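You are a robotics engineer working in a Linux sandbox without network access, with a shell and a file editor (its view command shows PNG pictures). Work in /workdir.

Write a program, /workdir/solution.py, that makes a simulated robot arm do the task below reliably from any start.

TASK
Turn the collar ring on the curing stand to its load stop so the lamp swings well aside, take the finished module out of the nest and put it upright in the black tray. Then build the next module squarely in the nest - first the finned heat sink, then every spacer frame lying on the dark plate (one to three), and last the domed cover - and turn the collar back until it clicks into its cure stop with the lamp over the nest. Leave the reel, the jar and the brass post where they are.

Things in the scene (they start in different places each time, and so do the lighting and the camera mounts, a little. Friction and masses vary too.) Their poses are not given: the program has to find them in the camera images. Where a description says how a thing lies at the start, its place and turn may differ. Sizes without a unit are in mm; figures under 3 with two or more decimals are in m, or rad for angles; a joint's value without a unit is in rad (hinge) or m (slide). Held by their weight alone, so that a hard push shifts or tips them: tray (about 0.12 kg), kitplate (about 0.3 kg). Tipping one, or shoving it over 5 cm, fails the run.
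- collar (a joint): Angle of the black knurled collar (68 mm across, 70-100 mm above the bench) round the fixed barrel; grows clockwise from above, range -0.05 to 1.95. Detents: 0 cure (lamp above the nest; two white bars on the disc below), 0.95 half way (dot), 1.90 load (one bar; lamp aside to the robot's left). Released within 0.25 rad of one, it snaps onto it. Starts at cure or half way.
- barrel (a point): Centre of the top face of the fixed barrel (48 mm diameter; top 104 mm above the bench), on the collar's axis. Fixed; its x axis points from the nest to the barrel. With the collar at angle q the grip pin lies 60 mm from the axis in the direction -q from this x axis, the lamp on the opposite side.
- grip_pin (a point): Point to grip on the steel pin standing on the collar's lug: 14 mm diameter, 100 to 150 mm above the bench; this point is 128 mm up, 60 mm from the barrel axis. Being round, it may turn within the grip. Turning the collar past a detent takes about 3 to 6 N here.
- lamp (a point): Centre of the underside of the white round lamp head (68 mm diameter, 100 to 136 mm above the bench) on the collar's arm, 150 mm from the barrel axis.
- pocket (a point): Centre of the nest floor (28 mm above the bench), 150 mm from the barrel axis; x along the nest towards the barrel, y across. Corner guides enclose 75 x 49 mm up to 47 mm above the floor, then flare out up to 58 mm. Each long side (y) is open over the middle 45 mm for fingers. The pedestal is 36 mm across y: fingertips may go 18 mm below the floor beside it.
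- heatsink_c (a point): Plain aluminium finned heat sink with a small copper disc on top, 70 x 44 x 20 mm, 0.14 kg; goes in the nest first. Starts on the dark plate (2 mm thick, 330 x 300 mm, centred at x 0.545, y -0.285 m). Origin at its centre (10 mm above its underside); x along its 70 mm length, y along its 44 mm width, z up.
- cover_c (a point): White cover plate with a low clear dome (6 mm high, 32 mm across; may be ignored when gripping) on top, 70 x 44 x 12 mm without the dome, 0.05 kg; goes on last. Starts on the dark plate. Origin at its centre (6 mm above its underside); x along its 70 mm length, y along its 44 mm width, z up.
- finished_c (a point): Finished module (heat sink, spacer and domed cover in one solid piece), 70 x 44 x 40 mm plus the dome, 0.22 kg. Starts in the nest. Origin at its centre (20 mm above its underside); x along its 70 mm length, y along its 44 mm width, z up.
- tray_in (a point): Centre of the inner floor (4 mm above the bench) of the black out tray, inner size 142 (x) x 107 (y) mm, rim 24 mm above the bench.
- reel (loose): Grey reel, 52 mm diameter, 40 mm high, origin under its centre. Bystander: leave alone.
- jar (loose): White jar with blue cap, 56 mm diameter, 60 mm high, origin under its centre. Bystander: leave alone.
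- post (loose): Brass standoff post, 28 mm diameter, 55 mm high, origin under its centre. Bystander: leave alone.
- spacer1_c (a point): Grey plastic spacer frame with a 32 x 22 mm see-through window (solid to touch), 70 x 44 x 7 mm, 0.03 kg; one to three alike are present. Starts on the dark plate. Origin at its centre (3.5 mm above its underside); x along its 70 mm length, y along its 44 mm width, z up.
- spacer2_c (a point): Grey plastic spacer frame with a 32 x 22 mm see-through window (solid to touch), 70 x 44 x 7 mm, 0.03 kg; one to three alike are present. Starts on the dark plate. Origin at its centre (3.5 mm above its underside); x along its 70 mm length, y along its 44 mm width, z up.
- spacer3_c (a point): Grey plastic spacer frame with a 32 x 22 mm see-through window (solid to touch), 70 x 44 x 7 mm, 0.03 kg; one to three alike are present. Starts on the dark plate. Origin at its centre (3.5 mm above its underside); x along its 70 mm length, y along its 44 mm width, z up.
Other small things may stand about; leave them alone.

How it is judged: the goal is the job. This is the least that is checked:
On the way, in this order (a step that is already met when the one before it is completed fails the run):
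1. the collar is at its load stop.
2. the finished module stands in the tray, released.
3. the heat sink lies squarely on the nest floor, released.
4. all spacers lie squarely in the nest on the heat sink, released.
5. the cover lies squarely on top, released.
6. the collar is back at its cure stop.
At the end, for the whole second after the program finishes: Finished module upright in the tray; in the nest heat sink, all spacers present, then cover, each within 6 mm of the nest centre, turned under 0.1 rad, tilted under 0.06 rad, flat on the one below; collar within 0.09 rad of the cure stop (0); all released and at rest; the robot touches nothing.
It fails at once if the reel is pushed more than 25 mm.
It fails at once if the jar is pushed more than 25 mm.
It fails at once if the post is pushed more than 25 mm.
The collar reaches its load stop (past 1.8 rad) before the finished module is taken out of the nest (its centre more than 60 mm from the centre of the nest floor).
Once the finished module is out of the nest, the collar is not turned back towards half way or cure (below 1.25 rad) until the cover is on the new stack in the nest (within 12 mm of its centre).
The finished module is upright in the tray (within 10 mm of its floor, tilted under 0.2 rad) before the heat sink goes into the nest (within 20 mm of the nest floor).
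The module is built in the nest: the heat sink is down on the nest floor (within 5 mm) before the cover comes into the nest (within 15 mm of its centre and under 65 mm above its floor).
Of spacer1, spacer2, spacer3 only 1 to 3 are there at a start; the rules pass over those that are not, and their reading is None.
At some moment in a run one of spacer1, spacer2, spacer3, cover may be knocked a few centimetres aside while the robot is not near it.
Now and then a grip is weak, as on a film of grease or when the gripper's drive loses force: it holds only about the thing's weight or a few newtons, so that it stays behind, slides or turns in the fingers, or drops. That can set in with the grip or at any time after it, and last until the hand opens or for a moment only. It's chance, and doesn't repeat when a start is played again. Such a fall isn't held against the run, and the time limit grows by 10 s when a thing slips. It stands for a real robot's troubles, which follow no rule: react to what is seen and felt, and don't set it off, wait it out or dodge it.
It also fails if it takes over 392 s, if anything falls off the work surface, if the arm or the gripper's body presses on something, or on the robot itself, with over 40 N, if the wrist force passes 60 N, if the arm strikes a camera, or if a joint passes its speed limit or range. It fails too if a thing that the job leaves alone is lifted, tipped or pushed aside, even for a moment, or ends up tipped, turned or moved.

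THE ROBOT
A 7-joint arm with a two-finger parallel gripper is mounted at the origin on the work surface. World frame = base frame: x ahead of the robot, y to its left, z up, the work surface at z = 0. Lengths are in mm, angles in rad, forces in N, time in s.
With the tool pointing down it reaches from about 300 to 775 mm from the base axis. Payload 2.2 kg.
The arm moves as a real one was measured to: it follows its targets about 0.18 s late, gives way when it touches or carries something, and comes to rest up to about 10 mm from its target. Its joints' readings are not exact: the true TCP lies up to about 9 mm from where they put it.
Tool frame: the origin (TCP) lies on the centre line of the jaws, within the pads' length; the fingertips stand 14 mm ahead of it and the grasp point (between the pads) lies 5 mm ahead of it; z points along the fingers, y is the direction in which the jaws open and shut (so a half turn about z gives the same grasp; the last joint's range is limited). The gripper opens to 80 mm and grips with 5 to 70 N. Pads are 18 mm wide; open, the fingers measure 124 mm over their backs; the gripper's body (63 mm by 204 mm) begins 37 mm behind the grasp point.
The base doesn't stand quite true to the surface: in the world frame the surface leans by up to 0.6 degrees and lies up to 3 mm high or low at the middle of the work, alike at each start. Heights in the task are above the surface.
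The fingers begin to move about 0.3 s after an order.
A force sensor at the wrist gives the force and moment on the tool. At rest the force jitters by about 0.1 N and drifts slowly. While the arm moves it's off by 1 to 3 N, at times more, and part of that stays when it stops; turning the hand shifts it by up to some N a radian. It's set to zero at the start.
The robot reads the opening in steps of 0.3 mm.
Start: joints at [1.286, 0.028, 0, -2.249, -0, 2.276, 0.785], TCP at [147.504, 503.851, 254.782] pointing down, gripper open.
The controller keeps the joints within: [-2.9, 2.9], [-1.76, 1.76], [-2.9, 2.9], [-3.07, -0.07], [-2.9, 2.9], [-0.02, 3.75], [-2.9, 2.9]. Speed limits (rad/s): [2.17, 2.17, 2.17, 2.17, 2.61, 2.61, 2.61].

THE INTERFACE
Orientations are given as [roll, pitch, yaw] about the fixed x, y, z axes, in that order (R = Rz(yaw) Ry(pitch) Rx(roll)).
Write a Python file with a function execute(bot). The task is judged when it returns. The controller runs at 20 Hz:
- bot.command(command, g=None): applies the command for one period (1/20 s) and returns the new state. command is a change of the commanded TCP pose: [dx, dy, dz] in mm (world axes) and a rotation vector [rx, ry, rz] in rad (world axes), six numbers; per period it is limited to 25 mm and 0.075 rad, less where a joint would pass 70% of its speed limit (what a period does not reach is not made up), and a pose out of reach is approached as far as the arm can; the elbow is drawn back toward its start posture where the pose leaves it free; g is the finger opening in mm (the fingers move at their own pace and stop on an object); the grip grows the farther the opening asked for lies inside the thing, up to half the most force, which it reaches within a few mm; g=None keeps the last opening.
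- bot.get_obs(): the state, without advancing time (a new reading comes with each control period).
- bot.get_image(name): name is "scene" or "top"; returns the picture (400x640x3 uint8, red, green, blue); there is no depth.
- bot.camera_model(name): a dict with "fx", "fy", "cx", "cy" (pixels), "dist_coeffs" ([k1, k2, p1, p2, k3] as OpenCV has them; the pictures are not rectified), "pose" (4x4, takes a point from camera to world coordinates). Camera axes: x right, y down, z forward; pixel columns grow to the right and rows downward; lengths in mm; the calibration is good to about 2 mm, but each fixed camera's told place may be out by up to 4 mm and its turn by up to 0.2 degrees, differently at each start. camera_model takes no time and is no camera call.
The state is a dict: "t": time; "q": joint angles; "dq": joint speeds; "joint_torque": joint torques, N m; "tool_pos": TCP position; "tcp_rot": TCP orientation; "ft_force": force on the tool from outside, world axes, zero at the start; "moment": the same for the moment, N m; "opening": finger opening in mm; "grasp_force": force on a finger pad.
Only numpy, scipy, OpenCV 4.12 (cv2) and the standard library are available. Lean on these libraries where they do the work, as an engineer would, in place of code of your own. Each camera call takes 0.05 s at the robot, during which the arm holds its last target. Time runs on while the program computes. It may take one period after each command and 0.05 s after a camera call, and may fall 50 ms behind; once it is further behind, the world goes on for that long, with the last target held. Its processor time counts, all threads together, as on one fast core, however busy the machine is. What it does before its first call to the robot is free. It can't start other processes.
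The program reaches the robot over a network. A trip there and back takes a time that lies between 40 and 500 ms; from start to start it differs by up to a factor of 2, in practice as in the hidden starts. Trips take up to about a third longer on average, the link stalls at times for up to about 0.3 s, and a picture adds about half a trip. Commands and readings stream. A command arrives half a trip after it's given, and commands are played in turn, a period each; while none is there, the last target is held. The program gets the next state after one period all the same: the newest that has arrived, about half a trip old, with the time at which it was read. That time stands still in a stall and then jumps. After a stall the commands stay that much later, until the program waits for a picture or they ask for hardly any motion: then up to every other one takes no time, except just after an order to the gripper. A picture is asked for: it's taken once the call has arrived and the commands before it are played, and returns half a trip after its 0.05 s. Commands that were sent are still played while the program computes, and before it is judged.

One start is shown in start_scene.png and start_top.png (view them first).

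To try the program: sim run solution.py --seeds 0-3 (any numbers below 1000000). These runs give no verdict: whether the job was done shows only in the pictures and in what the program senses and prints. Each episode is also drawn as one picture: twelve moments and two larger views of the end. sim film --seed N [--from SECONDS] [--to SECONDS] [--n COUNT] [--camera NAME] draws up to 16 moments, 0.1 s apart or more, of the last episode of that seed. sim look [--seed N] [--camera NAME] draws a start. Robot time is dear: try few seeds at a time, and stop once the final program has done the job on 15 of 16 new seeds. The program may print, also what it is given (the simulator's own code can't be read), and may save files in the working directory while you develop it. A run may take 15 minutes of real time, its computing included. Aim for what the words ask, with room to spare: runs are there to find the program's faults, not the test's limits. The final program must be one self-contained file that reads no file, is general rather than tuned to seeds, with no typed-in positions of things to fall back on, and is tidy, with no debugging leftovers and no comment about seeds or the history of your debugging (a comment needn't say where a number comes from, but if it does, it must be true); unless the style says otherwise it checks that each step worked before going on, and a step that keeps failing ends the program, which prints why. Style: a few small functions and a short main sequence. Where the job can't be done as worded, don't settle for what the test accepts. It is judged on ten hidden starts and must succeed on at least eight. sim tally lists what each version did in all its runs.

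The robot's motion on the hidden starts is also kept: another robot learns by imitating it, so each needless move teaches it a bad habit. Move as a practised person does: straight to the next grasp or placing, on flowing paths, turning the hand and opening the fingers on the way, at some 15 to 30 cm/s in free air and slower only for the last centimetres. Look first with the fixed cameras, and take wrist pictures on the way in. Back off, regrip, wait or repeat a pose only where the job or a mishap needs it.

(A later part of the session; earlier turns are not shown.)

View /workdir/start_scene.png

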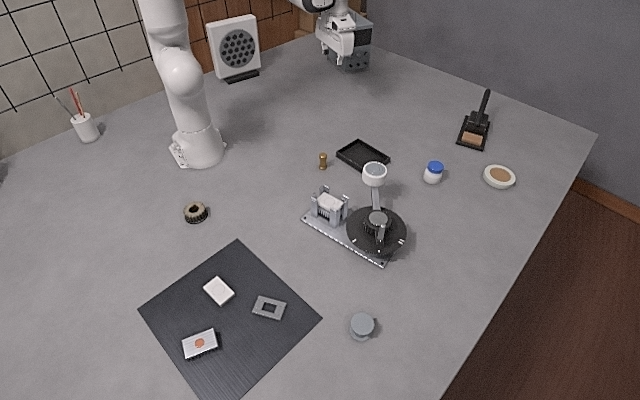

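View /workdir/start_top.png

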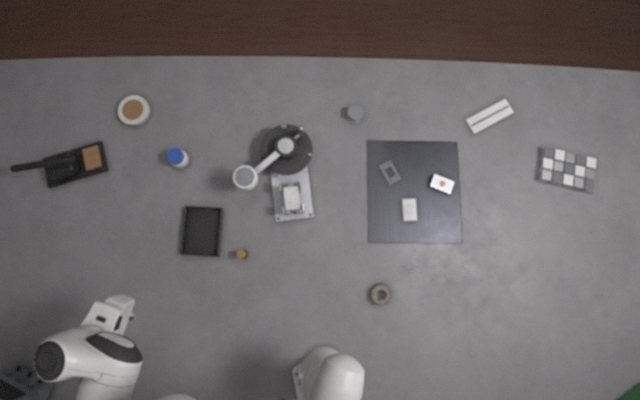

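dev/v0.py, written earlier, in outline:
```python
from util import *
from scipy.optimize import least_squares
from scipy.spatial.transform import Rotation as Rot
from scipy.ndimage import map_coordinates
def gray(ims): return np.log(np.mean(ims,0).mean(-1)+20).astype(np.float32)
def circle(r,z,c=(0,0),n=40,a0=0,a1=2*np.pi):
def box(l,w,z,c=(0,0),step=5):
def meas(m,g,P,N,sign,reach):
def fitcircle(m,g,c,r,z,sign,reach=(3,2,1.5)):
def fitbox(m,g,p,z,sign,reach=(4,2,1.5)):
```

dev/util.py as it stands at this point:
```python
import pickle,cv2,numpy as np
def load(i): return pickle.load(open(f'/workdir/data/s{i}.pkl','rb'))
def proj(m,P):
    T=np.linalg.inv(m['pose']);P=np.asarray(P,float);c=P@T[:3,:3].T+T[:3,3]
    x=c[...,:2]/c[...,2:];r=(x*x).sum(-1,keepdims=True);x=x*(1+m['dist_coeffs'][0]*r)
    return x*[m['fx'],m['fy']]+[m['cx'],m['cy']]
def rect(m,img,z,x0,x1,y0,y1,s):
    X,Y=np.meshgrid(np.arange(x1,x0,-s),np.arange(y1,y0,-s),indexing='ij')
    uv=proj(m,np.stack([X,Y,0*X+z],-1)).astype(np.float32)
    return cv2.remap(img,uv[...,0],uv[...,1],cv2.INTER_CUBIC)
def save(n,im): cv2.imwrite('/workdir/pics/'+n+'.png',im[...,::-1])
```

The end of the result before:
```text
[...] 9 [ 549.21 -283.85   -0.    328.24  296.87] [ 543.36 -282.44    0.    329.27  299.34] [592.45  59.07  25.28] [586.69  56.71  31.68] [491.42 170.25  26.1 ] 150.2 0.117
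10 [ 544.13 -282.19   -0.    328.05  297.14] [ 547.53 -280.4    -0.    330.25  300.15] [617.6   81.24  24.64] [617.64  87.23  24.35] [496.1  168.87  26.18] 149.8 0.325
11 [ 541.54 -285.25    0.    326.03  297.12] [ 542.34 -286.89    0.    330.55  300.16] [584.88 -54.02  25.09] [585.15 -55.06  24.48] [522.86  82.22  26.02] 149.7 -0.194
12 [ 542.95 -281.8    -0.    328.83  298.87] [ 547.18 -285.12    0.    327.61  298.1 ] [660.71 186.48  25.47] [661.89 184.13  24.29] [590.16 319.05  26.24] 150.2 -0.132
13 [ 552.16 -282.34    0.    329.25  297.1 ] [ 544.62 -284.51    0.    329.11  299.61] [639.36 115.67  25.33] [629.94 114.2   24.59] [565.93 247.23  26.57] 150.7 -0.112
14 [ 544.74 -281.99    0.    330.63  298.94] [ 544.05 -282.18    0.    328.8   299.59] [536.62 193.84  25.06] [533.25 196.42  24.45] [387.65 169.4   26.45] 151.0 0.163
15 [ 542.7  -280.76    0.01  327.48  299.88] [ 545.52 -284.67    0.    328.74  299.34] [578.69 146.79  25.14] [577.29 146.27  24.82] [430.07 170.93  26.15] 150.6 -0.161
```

```bash
cd /workdir/dev; cat > v1.py <<'E'
from v0 import *
np.set_printoptions(precision=2,suppress=True,linewidth=200)
st=pickle.load(open('st.pkl','rb'));S=[0,1,3,7,8,10,11,12,13]
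def rs(i,k,z,s=.5):
    d=load(i);n=('top','scene')[k];bs,a,q=st[i];Y,X=np.mgrid[110:-110:-s,-240:110:s]
    P=np.stack([bs[k][0]+X*np.cos(a)-Y*np.sin(a),bs[k][1]+X*np.sin(a)+Y*np.cos(a),0*X+z],-1)
    uv=proj(d[n+'_m'],P).astype(np.float32);return cv2.remap(np.mean(d[n],0).astype(np.float32),uv[...,0],uv[...,1],cv2.INTER_CUBIC)
rows=[]
for z in (8,30,68):
    r=[]
    for k in (0,1):
        im=np.clip(np.mean([rs(i,k,z) for i in S],0)*1.2,0,255).astype(np.uint8)
        for x in range(-200,101,50): cv2.line(im,(2*(x+240),0),(2*(x+240),440),(255,0,0),1)
        for y in (-50,0,50): cv2.line(im,(0,220-2*y),(700,220-2*y),(255,0,0),1)
        r.append(im)
    rows.append(np.hstack(r))
save('z',np.vstack(rows))
E
python3 v1.py
```

View /workdir/pics/z.png

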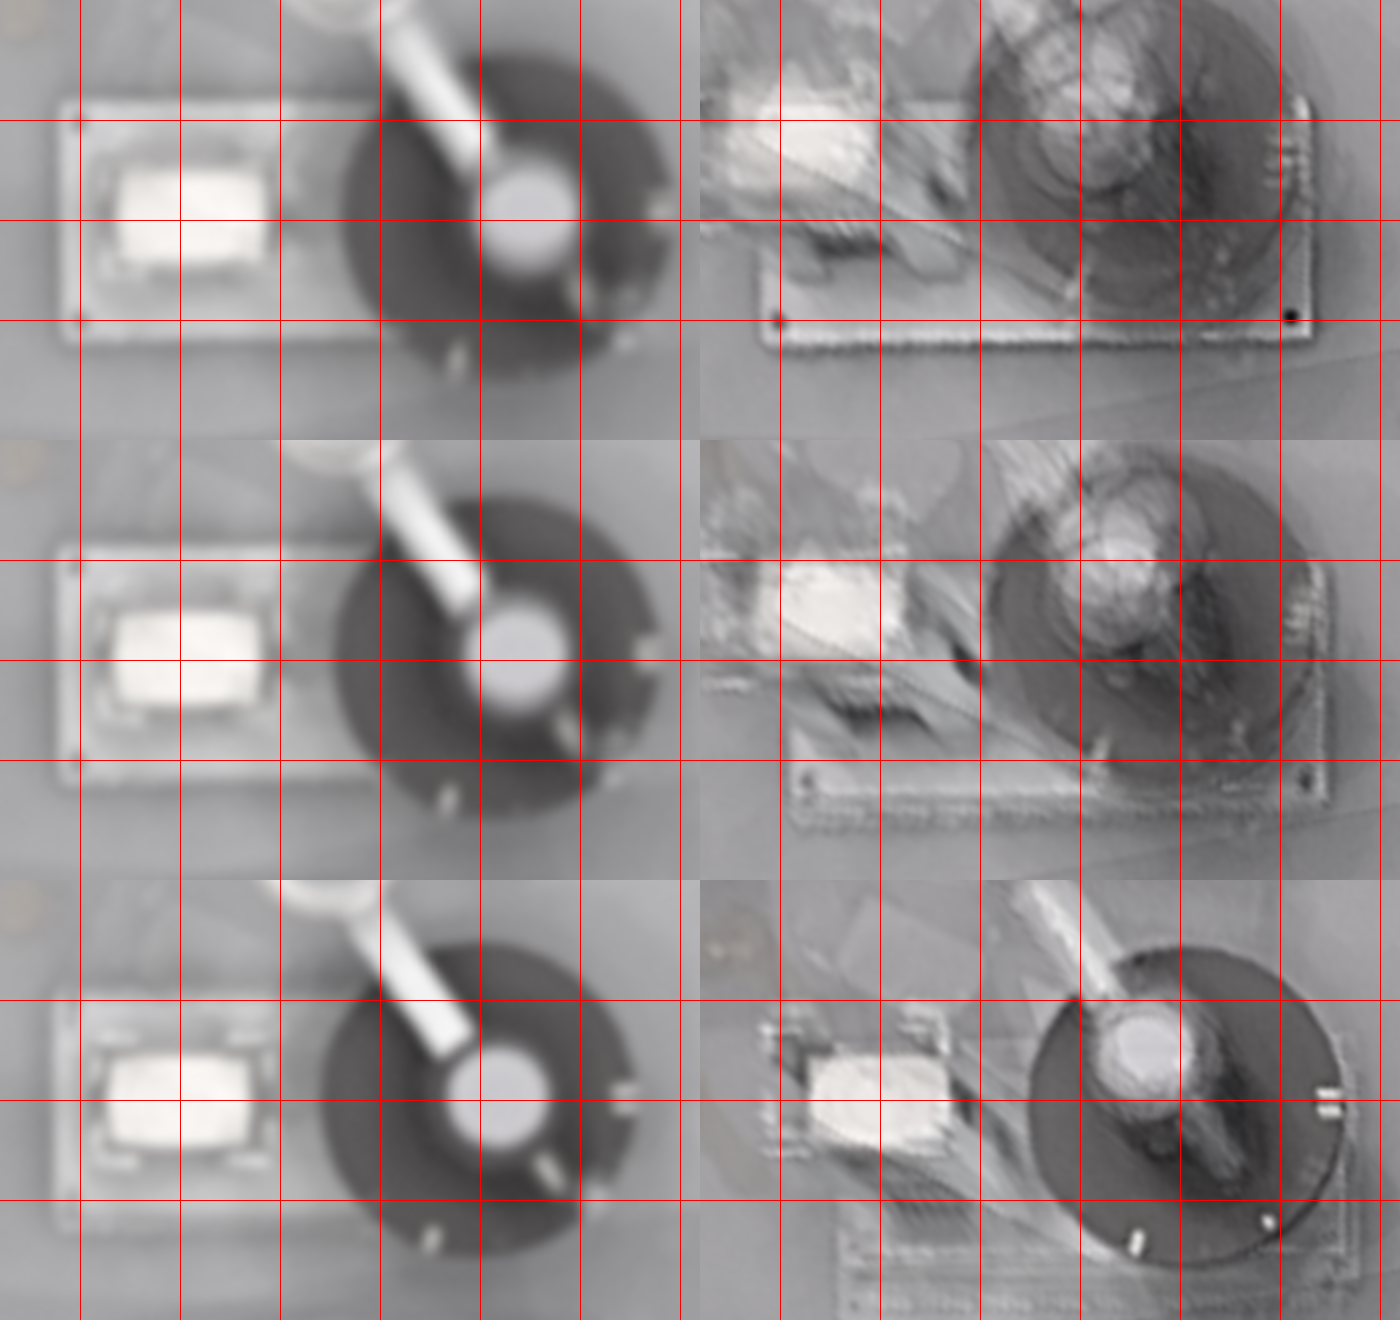

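```bash
cd /workdir; cat > dev/exp1.py <<'E'
import numpy as np, pickle
from scipy.spatial.transform import Rotation as Rot
def execute(bot):
    o=bot.get_obs();D={'log':[],'shots':[]}
    for n in('scene','top'): D[n+'_m']=bot.camera_model(n);D[n]=[bot.get_image(n)]
    cur=np.r_[o['tool_pos'],o['tcp_rot'][2]]
    def step(p,g=None):
        nonlocal cur
        d=p-cur;o=bot.command([*d[:3],0,0,d[3]],g);cur=p.copy();D['log'].append((cur.copy(),g,o));return o
    def go(p,g=None,v=250):
        p=np.array(p,float);a=cur.copy();n=int(max(np.linalg.norm(p[:3]-a[:3])/v*1.5,abs(p[3]-a[3])*1.5,.4)*20)
        for s in np.arange(1,n+1)/n: step(a+(p-a)*(3*s*s-2*s**3),g)
    def shot():
        for i in range(14): step(cur)
        a=bot.get_image('scene');b=bot.get_image('top');D['shots'].append((step(cur),a,b,len(D['log'])))
    go([560,150,220,0],40);shot()
    go([560,-280,200,0],70);go([560,-280,60,0]);shot()
    go([560,-280,60,1.57]);shot()
    go([450,-330,60,-.8]);shot()
    go([300,-330,80,0],0);go([300,-330,35,0])
    for i in range(14): o=step(cur)
    f0=o['ft_force'][2]
    for i in range(120):
        o=step(cur-[0,0,.5,0])
        if o['ft_force'][2]-f0>8:break
    shot();go([300,-330,60,0],80)
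    for i in range(14): o=step(cur)
    pickle.dump(D,open('/workdir/data/e1_%d.pkl'%round(D['scene_m']['pose'][0,3]*10),'wb'));print(round(D['scene_m']['pose'][0,3]*10))
E
sim run dev/exp1.py --seeds 3-4; python3 -c "import matplotlib"
```

```text
seed 3: ran (28.27 s)
  peaks (forces smoothed over 0.04 s; joint_speed as a share of its limit): {'wrist_N': 12.64, 'joint_speed': 0.41}
  printed:
    9178
seed 4: ran (29.4 s)
  peaks (forces smoothed over 0.04 s; joint_speed as a share of its limit): {'wrist_N': 13.69, 'joint_speed': 0.41}
  printed:
    9147
seed 3 drawn, picture: /workdir/pics/film_18_3.png
seed 4 drawn, picture: /workdir/pics/film_18_4.png
2 run
Traceback (most recent call last):
  File "<string>", line 1, in <module>
    import matplotlib
ModuleNotFoundError: No module named 'matplotlib'
```

```bash
cd /workdir/dev; python3 - <<'E'
from util import *
np.set_printoptions(precision=2,suppress=True,linewidth=200)
rows=[]
for k in (9178,9147):
    D=pickle.load(open(f'../data/e1_{k}.pkl','rb'));r=[];r2=[]
    for o,a,b,n in D['shots']:
        print(D['log'][n-1][0],o['tool_pos'],o['tcp_rot'],o['ft_force'],o['opening'])
        for nm,im,rr in(('scene',a,r),('top',b,r2)):
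            uv=proj(D[nm+'_m'],o['tool_pos']);u,v=uv.astype(int);c=np.pad(im,((60,60),(60,60),(0,0)))[v:v+100,u+10:u+110]
            c=cv2.resize(c,None,fx=3.6,fy=3.6,interpolation=cv2.INTER_CUBIC);cv2.circle(c,(int((uv[0]-u+50.5)*3.6),int((uv[1]-v+60.5)*3.6)),2,(255,0,0),-1);rr.append(c)
    rows+=[np.hstack(r),np.hstack(r2)]
save('z',np.vstack(rows))
D=pickle.load(open(f'../data/e1_9178.pkl','rb'))
for i,(c,g,o) in enumerate(D['log']):
    if i%4==0 or i>len(D['log'])-70: print(i,round(o['t'],2),c,g,o['tool_pos']-c[:3],o['ft_force'],o['opening'],round(o['grasp_force'],1))
E
```

View /workdir/pics/z.png

View /workdir/pics/film_18_3.png

```text
[560. 150. 220.   0.] [555.51 148.08 219.82] [-3.14 -0.01  0.02] [-0.13 -0.29  0.02] 40.032
[ 560. -280.   60.    0.] [ 556.39 -276.2    59.51] [ 3.14  0.01 -0.02] [-0.13 -0.38 -0.18] 69.98400000000001
[ 560.   -280.     60.      1.57] [ 557.97 -277.57   61.59] [-3.14  0.01  1.56] [-0.19 -0.   -0.64] 69.98400000000001
[ 450.  -330.    60.    -0.8] [ 454.94 -332.49   55.92] [-3.14  0.01 -0.79] [ 0.3  -0.23 -0.06] 69.98400000000001
[ 300. -330.    1.    0.] [ 297.39 -323.02   17.68] [-3.14  0.01 -0.02] [-3.46  4.28 11.17] 0.5760000000000001
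[560. 150. 220.   0.] [555.53 148.11 219.75] [-3.14 -0.01  0.02] [0.24 0.75 0.18] 40.032
[ 560. -280.   60.    0.] [ 556.47 -276.16   59.55] [ 3.14  0.01 -0.02] [-0.18  0.38 -0.01] 69.98400000000001
[ 560.   -280.     60.      1.57] [ 557.95 -277.6    61.56] [-3.14  0.01  1.56] [0.19 0.33 0.02] 69.98400000000001
[ 450.  -330.    60.    -0.8] [ 455.02 -332.36   55.89] [-3.14  0.01 -0.79] [ 0.15  0.42 -0.04] 69.98400000000001
[ 300. -330.    0.    0.] [ 297.41 -323.02   17.67] [-3.14  0.01 -0.02] [-3.72  5.08 12.23] 0.5760000000000001
0 0.51 [147.89 503.93 255.62   1.29] 40 [-0.28  0.24  0.03] [-0.02 -0.2   0.1 ] 80.64 0.0
4 0.71 [154.54 498.21 255.04   1.26] 40 [-6.93  5.97  0.61] [ 0.1  -0.05 -0.06] 80.64 0.0
8 0.93 [169.13 485.68 253.78   1.22] 40 [-20.35  18.14   1.87] [-0.51  0.18 -0.18] 80.352 0.0
12 1.12 [190.49 467.34 251.94   1.15] 40 [-32.63  33.13   3.08] [ 0.55  0.69 -1.08] 64.8 0.0
16 1.32 [217.47 444.17 249.61   1.07] 40 [-40.87  44.81   1.54] [-0.55  0.4   0.32] 44.928000000000004 0.0
20 1.52 [248.92 417.16 246.89   0.97] 40 [-47.94  52.67   1.74] [-1.48 -0.65 -1.25] 40.032 0.0
24 1.71 [283.69 387.3  243.88   0.86] 40 [-55.02  59.25   3.09] [1.44 0.27 1.49] 40.032 0.0
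28 1.89 [320.62 355.58 240.69   0.75] 40 [-63.78  66.28   4.12] [ 0.79 -0.99 -3.04] 40.032 0.0
32 2.11 [358.56 323.   237.41   0.63] 40 [-65.55  66.9    4.24] [-2.19  1.39  0.84] 40.032 0.0
36 2.32 [396.35 290.54 234.14   0.51] 40 [-64.83  64.64   4.66] [ 1.78 -0.59 -0.92] 40.032 0.0
40 2.51 [432.85 259.2  230.99   0.4 ] 40 [-67.13  61.93   7.71] [-1.09 -0.71 -0.2 ] 40.032 0.0
44 2.72 [466.9  229.96 228.05   0.29] 40 [-68.    52.66   8.63] [ 0.92  0.32 -1.06] 40.032 0.0
48 2.92 [497.34 203.82 225.42   0.2 ] 40 [-65.31  43.47   7.78] [-0.54 -0.31 -1.22] 40.032 0.0
52 3.12 [523.02 181.76 223.2    0.12] 40 [-59.9   37.63   7.66] [-2.65  0.81 -0.5 ] 40.032 0.0
56 3.31 [542.8  164.77 221.49   0.05] 40 [-51.1   30.86   6.58] [ 0.81 -1.47  0.18] 40.032 0.0
60 3.5 [555.51 153.86 220.39   0.01] 40 [-39.02  21.85   4.8 ] [-0.77 -0.85  0.15] 40.032 0.0
64 3.7 [560. 150. 220.   0.] 40 [-23.5    8.72   2.78] [ 1.03 -0.07 -0.17] 40.032 0.0
68 3.9 [560. 150. 220.   0.] None [-10.34  -2.43   1.45] [ 0.55 -0.35  0.29] 40.032 0.0
72 4.12 [560. 150. 220.   0.] None [-5.06 -4.78  0.5 ] [ 0.17 -0.49 -0.02] 40.032 0.0
76 4.3 [560. 150. 220.   0.] None [-4.76 -3.1   0.35] [ 0.18 -0.13  0.16] 40.032 0.0
80 5.13 [560.   149.51 219.98   0.  ] 70 [-4.49 -1.39 -0.15] [-0.02 -0.33 -0.09] 40.032 0.0
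84 5.33 [560.   138.41 219.46   0.  ] 70 [-4.51  9.81  0.35] [ 0.08 -0.01  0.01] 40.032 0.0
88 5.53 [560.   114.55 218.35   0.  ] 70 [-4.15 32.17  1.23] [ 0.03  0.51 -0.37] 40.032 0.0
92 5.74 [560.    80.43 216.76   0.  ] 70 [-1.18 54.48  2.7 ] [-0.5   1.33  0.54] 55.008 0.0
96 5.95 [560.    38.52 214.81   0.  ] 70 [ 3.96 70.54  4.18] [0.45 0.62 0.4 ] 69.408 0.0
100 6.16 [560.    -8.68 212.62   0.  ] 70 [ 6.46 81.36  2.96] [-0.5  -1.34 -0.28] 69.98400000000001 0.0
104 6.35 [560.   -58.68 210.29   0.  ] 70 [ 7.01 91.41  2.25] [-0.25  2.33 -1.18] 69.98400000000001 0.0
108 6.54 [ 560.   -108.99  207.95    0.  ] 70 [ 6.25 96.22  3.29] [-0.78  0.2  -1.29] 69.98400000000001 0.0
112 6.76 [ 560.   -157.12  205.72    0.  ] 70 [ 2.61 89.19  5.99] [1.62 1.94 0.26] 69.98400000000001 0.0
116 6.94 [ 560.   -200.58  203.69    0.  ] 70 [-3.99 87.15  7.34] [ 0.12  0.69 -0.4 ] 69.98400000000001 0.0
120 7.13 [ 560.   -236.89  202.01    0.  ] 70 [-8.95 78.8   7.14] [ 1.92  0.27 -3.01] 69.98400000000001 0.0
124 7.32 [ 560.   -263.55  200.77    0.  ] 70 [-9.3  66.31  6.66] [-0.68 -0.8   0.14] 69.98400000000001 0.0
128 7.53 [ 560.   -278.07  200.09    0.  ] 70 [-8.89 42.34  4.74] [ 1.62 -1.04 -1.3 ] 69.98400000000001 0.0
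132 7.74 [ 560.   -280.    193.98    0.  ] None [-8.4  18.8   8.92] [-0.23 -0.88  0.08] 69.98400000000001 0.0
136 7.95 [ 560.  -280.   155.7    0. ] None [-7.16  4.71 46.29] [-0.5  -0.31  0.58] 69.98400000000001 0.0
140 8.12 [ 560.  -280.   104.3    0. ] None [-6.8   2.61 93.57] [ 0.24 -0.95  1.61] 69.98400000000001 0.0
144 8.33 [ 560.   -280.     66.02    0.  ] None [ -5.13   3.77 104.09] [ 0.64 -0.27  1.38] 69.98400000000001 0.0
148 8.53 [ 560. -280.   60.    0.] None [-4.38  3.93 57.6 ] [ 0.65 -1.18 -0.26] 69.98400000000001 0.0
152 8.73 [ 560. -280.   60.    0.] None [-8.19  4.86 10.45] [ 0.05  0.36 -2.67] 69.98400000000001 0.0
156 8.94 [ 560. -280.   60.    0.] None [-7.94  4.6  -2.88] [ 0.16 -0.2  -0.68] 69.98400000000001 0.0
160 9.12 [ 560. -280.   60.    0.] None [-4.54  3.3  -0.41] [ 0.35 -0.54 -0.32] 69.98400000000001 0.0
164 9.98 [ 560.   -280.     60.      0.02] None [-3.55  3.89 -0.47] [-0.08 -0.45 -0.19] 69.98400000000001 0.0
168 10.18 [ 560.   -280.     60.      0.09] None [-3.4   4.17 -0.51] [-0.29 -0.2  -0.06] 69.98400000000001 0.0
172 10.38 [ 560.   -280.     60.      0.22] None [-2.96  4.96 -0.77] [-0.33  0.32 -0.18] 69.98400000000001 0.0
176 10.57 [ 560.   -280.     60.      0.38] None [-2.85  5.11 -1.11] [-0.11 -0.03 -0.73] 69.98400000000001 0.0
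180 10.78 [ 560.   -280.     60.      0.56] None [-2.89  4.96 -1.49] [-0.83  0.4  -0.89] 69.98400000000001 0.0
184 10.97 [ 560.   -280.     60.      0.76] None [-2.8   4.85 -1.61] [ 0.63 -0.42 -0.02] 69.98400000000001 0.0
188 11.18 [ 560.   -280.     60.      0.96] None [-2.63  5.09 -1.59] [-0.    0.52 -0.85] 69.98400000000001 0.0
192 11.34 [ 560.   -280.     60.      1.15] None [-2.48  4.98 -1.27] [-0.24 -0.49  0.06] 69.98400000000001 0.0
196 11.57 [ 560.   -280.     60.      1.32] None [-2.1   4.82 -0.49] [-0.43  0.48  0.37] 69.98400000000001 0.0
200 11.79 [ 560.   -280.     60.      1.45] None [-1.64  4.57  0.5 ] [-1.23  0.29 -0.55] 69.98400000000001 0.0
204 11.98 [ 560.   -280.     60.      1.54] None [-1.24  4.31  1.37] [ 0.39  0.87 -1.  ] 69.98400000000001 0.0
208 12.18 [ 560.   -280.     60.      1.57] None [-1.01  4.08  2.  ] [-0.64 -0.66  0.2 ] 69.98400000000001 0.0
212 12.38 [ 560.   -280.     60.      1.57] None [-0.94  4.01  2.21] [-0.22  0.43 -0.34] 69.98400000000001 0.0
216 12.58 [ 560.   -280.     60.      1.57] None [-0.97  3.97  2.22] [-0.08  0.14 -0.65] 69.98400000000001 0.0
220 12.77 [ 560.   -280.     60.      1.57] None [-0.97  3.97  2.2 ] [-0.07 -0.1  -0.12] 69.98400000000001 0.0
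224 13.6 [ 559.94 -280.03   60.      1.57] None [-1.98  2.44  1.56] [-0.08  0.03 -0.53] 69.98400000000001 0.0
228 13.81 [ 558.44 -280.71   60.      1.54] None [-0.59  2.97  1.51] [-0.33 -0.27 -0.08] 69.98400000000001 0.0
232 14.01 [ 555.15 -282.21   60.      1.47] None [2.23 4.03 1.09] [-0.39  0.13  0.11] 69.98400000000001 0.0
236 14.21 [ 550.29 -284.41   60.      1.36] None [5.78 4.43 0.45] [-0.46 -0.08 -0.15] 69.98400000000001 0.0
240 14.4 [ 544.1  -287.23   60.      1.23] None [ 9.77  3.85 -0.29] [-0.02 -0.14 -0.02] 69.98400000000001 0.0
244 14.62 [ 536.82 -290.53   60.      1.07] None [14.39  2.99 -1.1 ] [ 0.4  -0.64  0.09] 69.98400000000001 0.0
248 14.81 [ 528.69 -294.23   60.      0.9 ] None [18.53  2.76 -2.82] [ 0.52 -0.32  0.43] 69.98400000000001 0.0
252 14.93 [ 519.94 -298.21   60.      0.71] None [23.24  4.22 -4.  ] [-1.04 -0.59  0.3 ] 69.98400000000001 0.0
256 15.21 [ 510.8  -302.36   60.      0.51] None [21.86  2.86 -4.22] [-1.37  0.14  0.07] 69.98400000000001 0.0
260 15.4 [ 501.52 -306.58   60.      0.31] None [27.21  5.76 -3.54] [ 0.78  1.37 -1.1 ] 69.98400000000001 0.0
264 15.61 [ 492.32 -310.76   60.      0.11] None [28.83  6.18 -3.87] [ 0.7   0.13 -1.12] 69.98400000000001 0.0
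268 15.81 [ 483.45 -314.8    60.     -0.08] None [28.2   5.35 -4.23] [ 0.26  0.15 -1.46] 69.98400000000001 0.0
272 16.01 [ 475.14 -318.57   60.     -0.26] None [27.09  4.72 -4.2 ] [-0.2  -0.96 -0.43] 69.98400000000001 0.0
276 16.18 [ 467.63 -321.99   60.     -0.42] None [26.52  4.48 -4.17] [ 0.82 -1.63 -0.33] 69.98400000000001 0.0
280 16.41 [ 461.14 -324.93   60.     -0.56] None [23.01  3.01 -4.21] [-2.02 -0.87 -0.08] 69.98400000000001 0.0
284 16.62 [ 455.93 -327.3    60.     -0.67] None [19.72  1.62 -4.28] [-0.23  0.4   0.73] 69.98400000000001 0.0
288 16.81 [ 452.22 -328.99   60.     -0.75] None [16.57  0.37 -4.28] [-0.28  0.23 -1.28] 69.98400000000001 0.0
292 16.99 [ 450.26 -329.88   60.     -0.79] None [12.97 -1.03 -4.3 ] [ 0.22 -0.79  0.22] 69.98400000000001 0.0
296 17.2 [ 450.  -330.    60.    -0.8] None [ 8.66 -2.34 -4.24] [ 0.45  0.21 -0.42] 69.98400000000001 0.0
300 17.38 [ 450.  -330.    60.    -0.8] None [ 6.55 -2.19 -4.22] [-0.   -0.78 -0.33] 69.98400000000001 0.0
304 17.61 [ 450.  -330.    60.    -0.8] None [ 5.07 -2.41 -4.12] [-0.24  0.02  0.12] 69.98400000000001 0.0
308 17.78 [ 450.  -330.    60.    -0.8] None [ 4.62 -2.77 -4.13] [ 0.21  0.06 -0.16] 69.98400000000001 0.0
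312 18.75 [ 443.55 -330.     60.86   -0.77] 0 [11.44 -2.39 -4.94] [ 0.19 -0.34 -0.22] 69.98400000000001 0.0
316 18.95 [ 419.16 -330.     64.11   -0.64] 0 [35.44 -2.19 -8.33] [0.45 0.07 0.13] 69.98400000000001 0.0
320 19.16 [ 384.35 -330.     68.75   -0.45] 0 [ 61.26  -2.25 -13.23] [ 1.7   0.13 -1.39] 63.93600000000001 0.0
324 19.35 [ 347.46 -330.     73.67   -0.25] 0 [ 74.62  -4.43 -16.78] [-0.4  -1.82  0.05] 45.216 0.0
328 19.57 [ 316.82 -330.     77.76   -0.09] 0 [ 67.1   -7.42 -16.35] [1.29 1.27 1.05] 23.616000000000003 0.0
332 19.76 [ 300.76 -330.     79.9    -0.  ] 0 [ 47.71  -8.1  -13.21] [ 1.36 -1.32  1.47] 4.32 0.0
336 19.96 [ 300.   -330.     65.76    0.  ] None [19.19 -6.92  6.07] [-2.76 -1.07  0.85] 0.5760000000000001 0.0
340 20.13 [ 300.   -330.     36.93    0.  ] None [ 6.56 -4.93 37.95] [-0.51 -0.52 -0.07] 0.5760000000000001 0.0
344 20.33 [ 300. -330.   35.    0.] None [ 4.21 -1.15 33.96] [-0.46  0.21  0.22] 0.5760000000000001 0.0
348 20.57 [ 300. -330.   35.    0.] None [0.95 3.76 8.6 ] [ 1.08 -0.29 -0.5 ] 0.5760000000000001 0.0
352 20.73 [ 300. -330.   35.    0.] None [-0.75  5.45  1.06] [-0.83  0.02 -0.53] 0.5760000000000001 0.0
356 20.95 [ 300.  -330.    34.5    0. ] None [-0.61  5.32  1.45] [ 0.1  -0.16  0.02] 0.5760000000000001 0.0
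360 21.14 [ 300.  -330.    32.5    0. ] None [-0.53  5.33  3.46] [ 0.09 -0.05  0.03] 0.5760000000000001 0.0
364 21.34 [ 300.  -330.    30.5    0. ] None [-0.46  5.23  5.52] [ 0.   -0.25 -0.33] 0.5760000000000001 0.0
368 21.54 [ 300.  -330.    28.5    0. ] None [-0.35  5.1   7.58] [-0.38 -0.24 -0.1 ] 0.5760000000000001 0.0
372 21.76 [ 300.  -330.    26.5    0. ] None [-0.46  5.17  8.59] [ 0.33 -0.04  0.19] 0.5760000000000001 0.0
376 21.96 [ 300.  -330.    24.5    0. ] None [-0.88  5.57  8.59] [-0.23 -0.01 -0.16] 0.5760000000000001 0.0
380 22.16 [ 300.  -330.    22.5    0. ] None [-1.25  5.91  8.73] [ 0.06 -0.39 -0.68] 0.5760000000000001 0.0
384 22.36 [ 300.  -330.    20.5    0. ] None [-1.59  6.28  8.85] [-0.57  0.35  0.16] 0.5760000000000001 0.0
388 22.55 [ 300.  -330.    18.5    0. ] None [-1.94  6.62  9.06] [ 0.38 -0.51  0.21] 0.5760000000000001 0.0
392 22.73 [ 300.  -330.    16.5    0. ] None [-2.34  6.96  9.33] [0.16 0.02 0.36] 0.5760000000000001 0.0
393 22.81 [ 300. -330.   16.    0.] None [-2.46  7.06  9.14] [ 0.08 -0.22 -0.14] 0.5760000000000001 0.0
394 22.84 [ 300.  -330.    15.5    0. ] None [-2.46  7.06  9.34] [ 0.28 -0.12 -0.24] 0.5760000000000001 0.0
395 22.89 [ 300. -330.   15.    0.] None [-2.51  7.11  9.35] [-0.33  0.16  0.08] 0.5760000000000001 0.0
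396 22.96 [ 300.  -330.    14.5    0. ] None [-2.52  7.1   9.23] [ 0.11 -0.32  0.47] 0.5760000000000001 0.0
397 23.02 [ 300. -330.   14.    0.] None [-2.53  7.14  9.17] [ 0.66 -0.29 -0.29] 0.5760000000000001 0.0
398 23.05 [ 300.  -330.    13.5    0. ] None [-2.51  7.09  9.37] [ 0.16 -0.24 -0.03] 0.5760000000000001 0.0
399 23.11 [ 300. -330.   13.    0.] None [-2.55  7.13  9.28] [-0.13 -0.04 -0.1 ] 0.5760000000000001 0.0
400 23.16 [ 300.  -330.    12.5    0. ] None [-2.55  7.07  9.31] [ 0.29 -0.3  -0.09] 0.5760000000000001 0.0
401 23.22 [ 300. -330.   12.    0.] None [-2.56  7.06  9.24] [ 0.35 -0.2   0.14] 0.5760000000000001 0.0
402 23.25 [ 300.  -330.    11.5    0. ] None [-2.58  7.07  9.38] [0.18 0.19 0.01] 0.5760000000000001 0.0
403 23.31 [ 300. -330.   11.    0.] None [-2.56  7.03  9.32] [ 0.57 -0.11  0.04] 0.5760000000000001 0.0
404 23.35 [ 300.  -330.    10.5    0. ] None [-2.58  7.01  9.4 ] [ 0.43 -0.49  0.  ] 0.5760000000000001 0.0
405 23.4 [ 300. -330.   10.    0.] None [-2.59  7.04  9.4 ] [ 0.47 -0.45 -0.07] 0.5760000000000001 0.0
406 23.45 [ 300.  -330.     9.5    0. ] None [-2.59  7.04  9.42] [ 0.1   0.19 -0.36] 0.5760000000000001 0.0
407 23.48 [ 300. -330.    9.    0.] None [-2.6   7.    9.59] [ 0.14  0.18 -0.26] 0.5760000000000001 0.0
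408 23.53 [ 300.  -330.     8.5    0. ] None [-2.59  7.03  9.58] [ 0.18 -0.17 -0.09] 0.5760000000000001 0.0
409 23.62 [ 300. -330.    8.    0.] None [-2.56  6.99  9.75] [-2.18  2.68  7.17] 0.5760000000000001 3.9
410 23.66 [ 300.  -330.     7.5    0. ] None [-2.55  6.98 10.27] [-2.12  2.48  7.27] 0.5760000000000001 3.8
411 23.7 [ 300. -330.    7.    0.] None [-2.52  7.   10.76] [-2.34  2.67  6.95] 0.5760000000000001 3.7
412 23.77 [ 300.  -330.     6.5    0. ] None [-2.59  7.01 11.24] [-2.53  2.45  6.36] 0.5760000000000001 3.2
413 23.8 [ 300. -330.    6.    0.] None [-2.55  6.98 11.76] [-2.3   2.73  6.43] 0.5760000000000001 3.1
414 23.87 [ 300.  -330.     5.5    0. ] None [-2.52  6.98 12.28] [-2.23  2.78  6.81] 0.5760000000000001 3.4
415 23.92 [ 300. -330.    5.    0.] None [-2.56  6.93 12.78] [-2.32  2.8   6.64] 0.5760000000000001 3.3
416 23.96 [ 300.  -330.     4.5    0. ] None [-2.56  6.96 13.27] [-2.4   2.57  6.49] 0.5760000000000001 3.3
417 24.01 [ 300. -330.    4.    0.] None [-2.55  6.99 13.75] [-2.22  2.84  6.82] 0.5760000000000001 3.4
418 24.04 [ 300.  -330.     3.5    0. ] None [-2.52  6.96 14.28] [-2.41  2.73  6.78] 0.5760000000000001 3.4
419 24.08 [ 300. -330.    3.    0.] None [-2.57  6.97 14.76] [-2.17  2.92  6.75] 0.5760000000000001 3.4
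420 24.17 [ 300.  -330.     2.5    0. ] None [-2.54  6.96 15.28] [-2.26  2.49  7.03] 0.5760000000000001 3.6
421 24.21 [ 300. -330.    2.    0.] None [-2.57  6.98 15.75] [-2.36  2.89  7.58] 0.5760000000000001 3.8
422 24.23 [ 300.  -330.     1.5    0. ] None [-2.59  6.97 16.24] [-2.44  2.94  7.51] 0.5760000000000001 3.8
423 24.28 [ 300. -330.    1.    0.] None [-2.56  6.99 16.74] [-2.4   2.89  8.06] 0.5760000000000001 4.1
424 24.36 [ 300. -330.    1.    0.] None [-2.58  6.99 16.71] [-2.97  3.2   8.61] 0.5760000000000001 4.4
425 24.38 [ 300. -330.    1.    0.] None [-2.56  6.98 16.73] [-2.91  3.61  8.94] 0.5760000000000001 4.6
426 24.46 [ 300. -330.    1.    0.] None [-2.57  6.99 16.71] [-3.24  3.89  9.68] 0.5760000000000001 4.9
427 24.51 [ 300. -330.    1.    0.] None [-2.57  6.99 16.69] [-3.26  3.79 10.37] 0.5760000000000001 5.1
428 24.54 [ 300. -330.    1.    0.] None [-2.56  7.01 16.69] [-3.38  3.91 10.41] 0.5760000000000001 5.3
429 24.59 [ 300. -330.    1.    0.] None [-2.55  6.97 16.7 ] [-3.49  3.96 10.95] 0.5760000000000001 5.4
430 24.67 [ 300. -330.    1.    0.] None [-2.58  6.97 16.68] [-3.36  4.05 10.93] 0.5760000000000001 5.5
431 24.7 [ 300. -330.    1.    0.] None [-2.58  6.97 16.69] [-3.35  4.1  10.92] 0.5760000000000001 5.5
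432 24.76 [ 300. -330.    1.    0.] None [-2.58  6.98 16.68] [-3.75  4.02 11.  ] 0.5760000000000001 5.5
433 24.8 [ 300. -330.    1.    0.] None [-2.58  7.   16.69] [-3.61  4.07 10.93] 0.5760000000000001 5.5
434 24.85 [ 300. -330.    1.    0.] None [-2.54  6.98 16.7 ] [-3.59  4.14 11.07] 0.5760000000000001 5.5
435 24.91 [ 300. -330.    1.    0.] None [-2.53  6.96 16.74] [-3.42  4.21 10.9 ] 0.5760000000000001 5.5
436 24.96 [ 300. -330.    1.    0.] None [-2.56  6.97 16.7 ] [-3.64  4.03 11.08] 0.5760000000000001 5.5
437 25.01 [ 300. -330.    1.    0.] None [-2.58  6.99 16.67] [-3.67  4.21 11.28] 0.5760000000000001 5.5
438 25.68 [ 300. -330.    1.    0.] None [-2.61  6.98 16.68] [-3.46  4.28 11.17] 0.5760000000000001 5.6
439 25.73 [ 300.   -330.      3.54    0.  ] 80 [-2.56  7.   14.14] [-3.82  4.32 11.02] 0.5760000000000001 5.6
440 25.78 [ 300.   -330.     10.22    0.  ] 80 [-2.57  6.97  7.48] [-3.57  4.47 11.3 ] 0.5760000000000001 5.6
441 25.83 [ 300.   -330.     19.67    0.  ] 80 [-2.59  6.96 -1.96] [-3.82  4.4  11.26] 0.5760000000000001 5.6
442 25.88 [ 300.  -330.    30.5    0. ] 80 [ -2.58   6.98 -12.8 ] [-3.63  4.29 11.28] 0.5760000000000001 5.6
443 25.93 [ 300.   -330.     41.33    0.  ] 80 [ -2.59   6.99 -23.65] [-3.53  4.36 11.13] 0.5760000000000001 5.6
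444 25.96 [ 300.   -330.     50.78    0.  ] 80 [ -2.58   6.94 -33.07] [-3.9   3.98 10.93] 0.5760000000000001 5.6
445 26.02 [ 300.   -330.     57.46    0.  ] 80 [ -2.58   6.97 -39.77] [-3.76  4.18 10.89] 0.5760000000000001 5.6
446 26.07 [ 300. -330.   60.    0.] 80 [ -2.47   6.9  -42.12] [-2.58  2.44  2.49] 0.5760000000000001 1.5
447 26.12 [ 300. -330.   60.    0.] None [ -2.11   6.52 -41.59] [-0.16  0.85 -1.14] 0.5760000000000001 0.0
448 26.18 [ 300. -330.   60.    0.] None [ -1.34   5.72 -39.7 ] [ 1.08  0.54 -1.07] 0.864 0.0
449 26.23 [ 300. -330.   60.    0.] None [ -0.12   4.6  -35.18] [ 0.11  0.55 -0.97] 4.6080000000000005 0.0
450 26.28 [ 300. -330.   60.    0.] None [  1.25   3.35 -29.35] [ 0.39  0.55 -1.02] 8.928 0.0
451 26.33 [ 300. -330.   60.    0.] None [  2.77   1.94 -22.49] [ 2.21 -1.06 -0.49] 13.824 0.0
452 26.38 [ 300. -330.   60.    0.] None [  4.26   0.52 -15.67] [ 2.23 -1.5  -0.66] 18.72 0.0
453 26.43 [ 300. -330.   60.    0.] None [ 5.5  -0.72 -9.83] [ 1.25 -0.49  1.  ] 23.616000000000003 0.0
454 26.47 [ 300. -330.   60.    0.] None [ 6.12 -1.39 -6.73] [ 0.92 -0.07  0.46] 27.072000000000003 0.0
455 26.52 [ 300. -330.   60.    0.] None [ 6.77 -2.1  -3.08] [-0.67 -0.59  0.25] 32.832 0.0
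456 26.56 [ 300. -330.   60.    0.] None [ 6.99 -2.39 -1.84] [-0.49 -0.38  0.84] 36.00000000000001 0.0
457 26.59 [ 300. -330.   60.    0.] None [ 7.02 -2.5  -1.21] [ 0.3  -0.5   0.51] 39.455999999999996 0.0
458 26.68 [ 300. -330.   60.    0.] None [ 6.74 -2.39 -1.14] [ 0.06 -0.17 -0.03] 48.672 0.0
459 26.73 [ 300. -330.   60.    0.] None [ 6.52 -2.27 -1.26] [ 0.02 -0.48 -0.2 ] 52.704 0.0
460 26.77 [ 300. -330.   60.    0.] None [ 6.33 -2.12 -1.38] [ 0.26 -0.27 -0.38] 57.888000000000005 0.0
```

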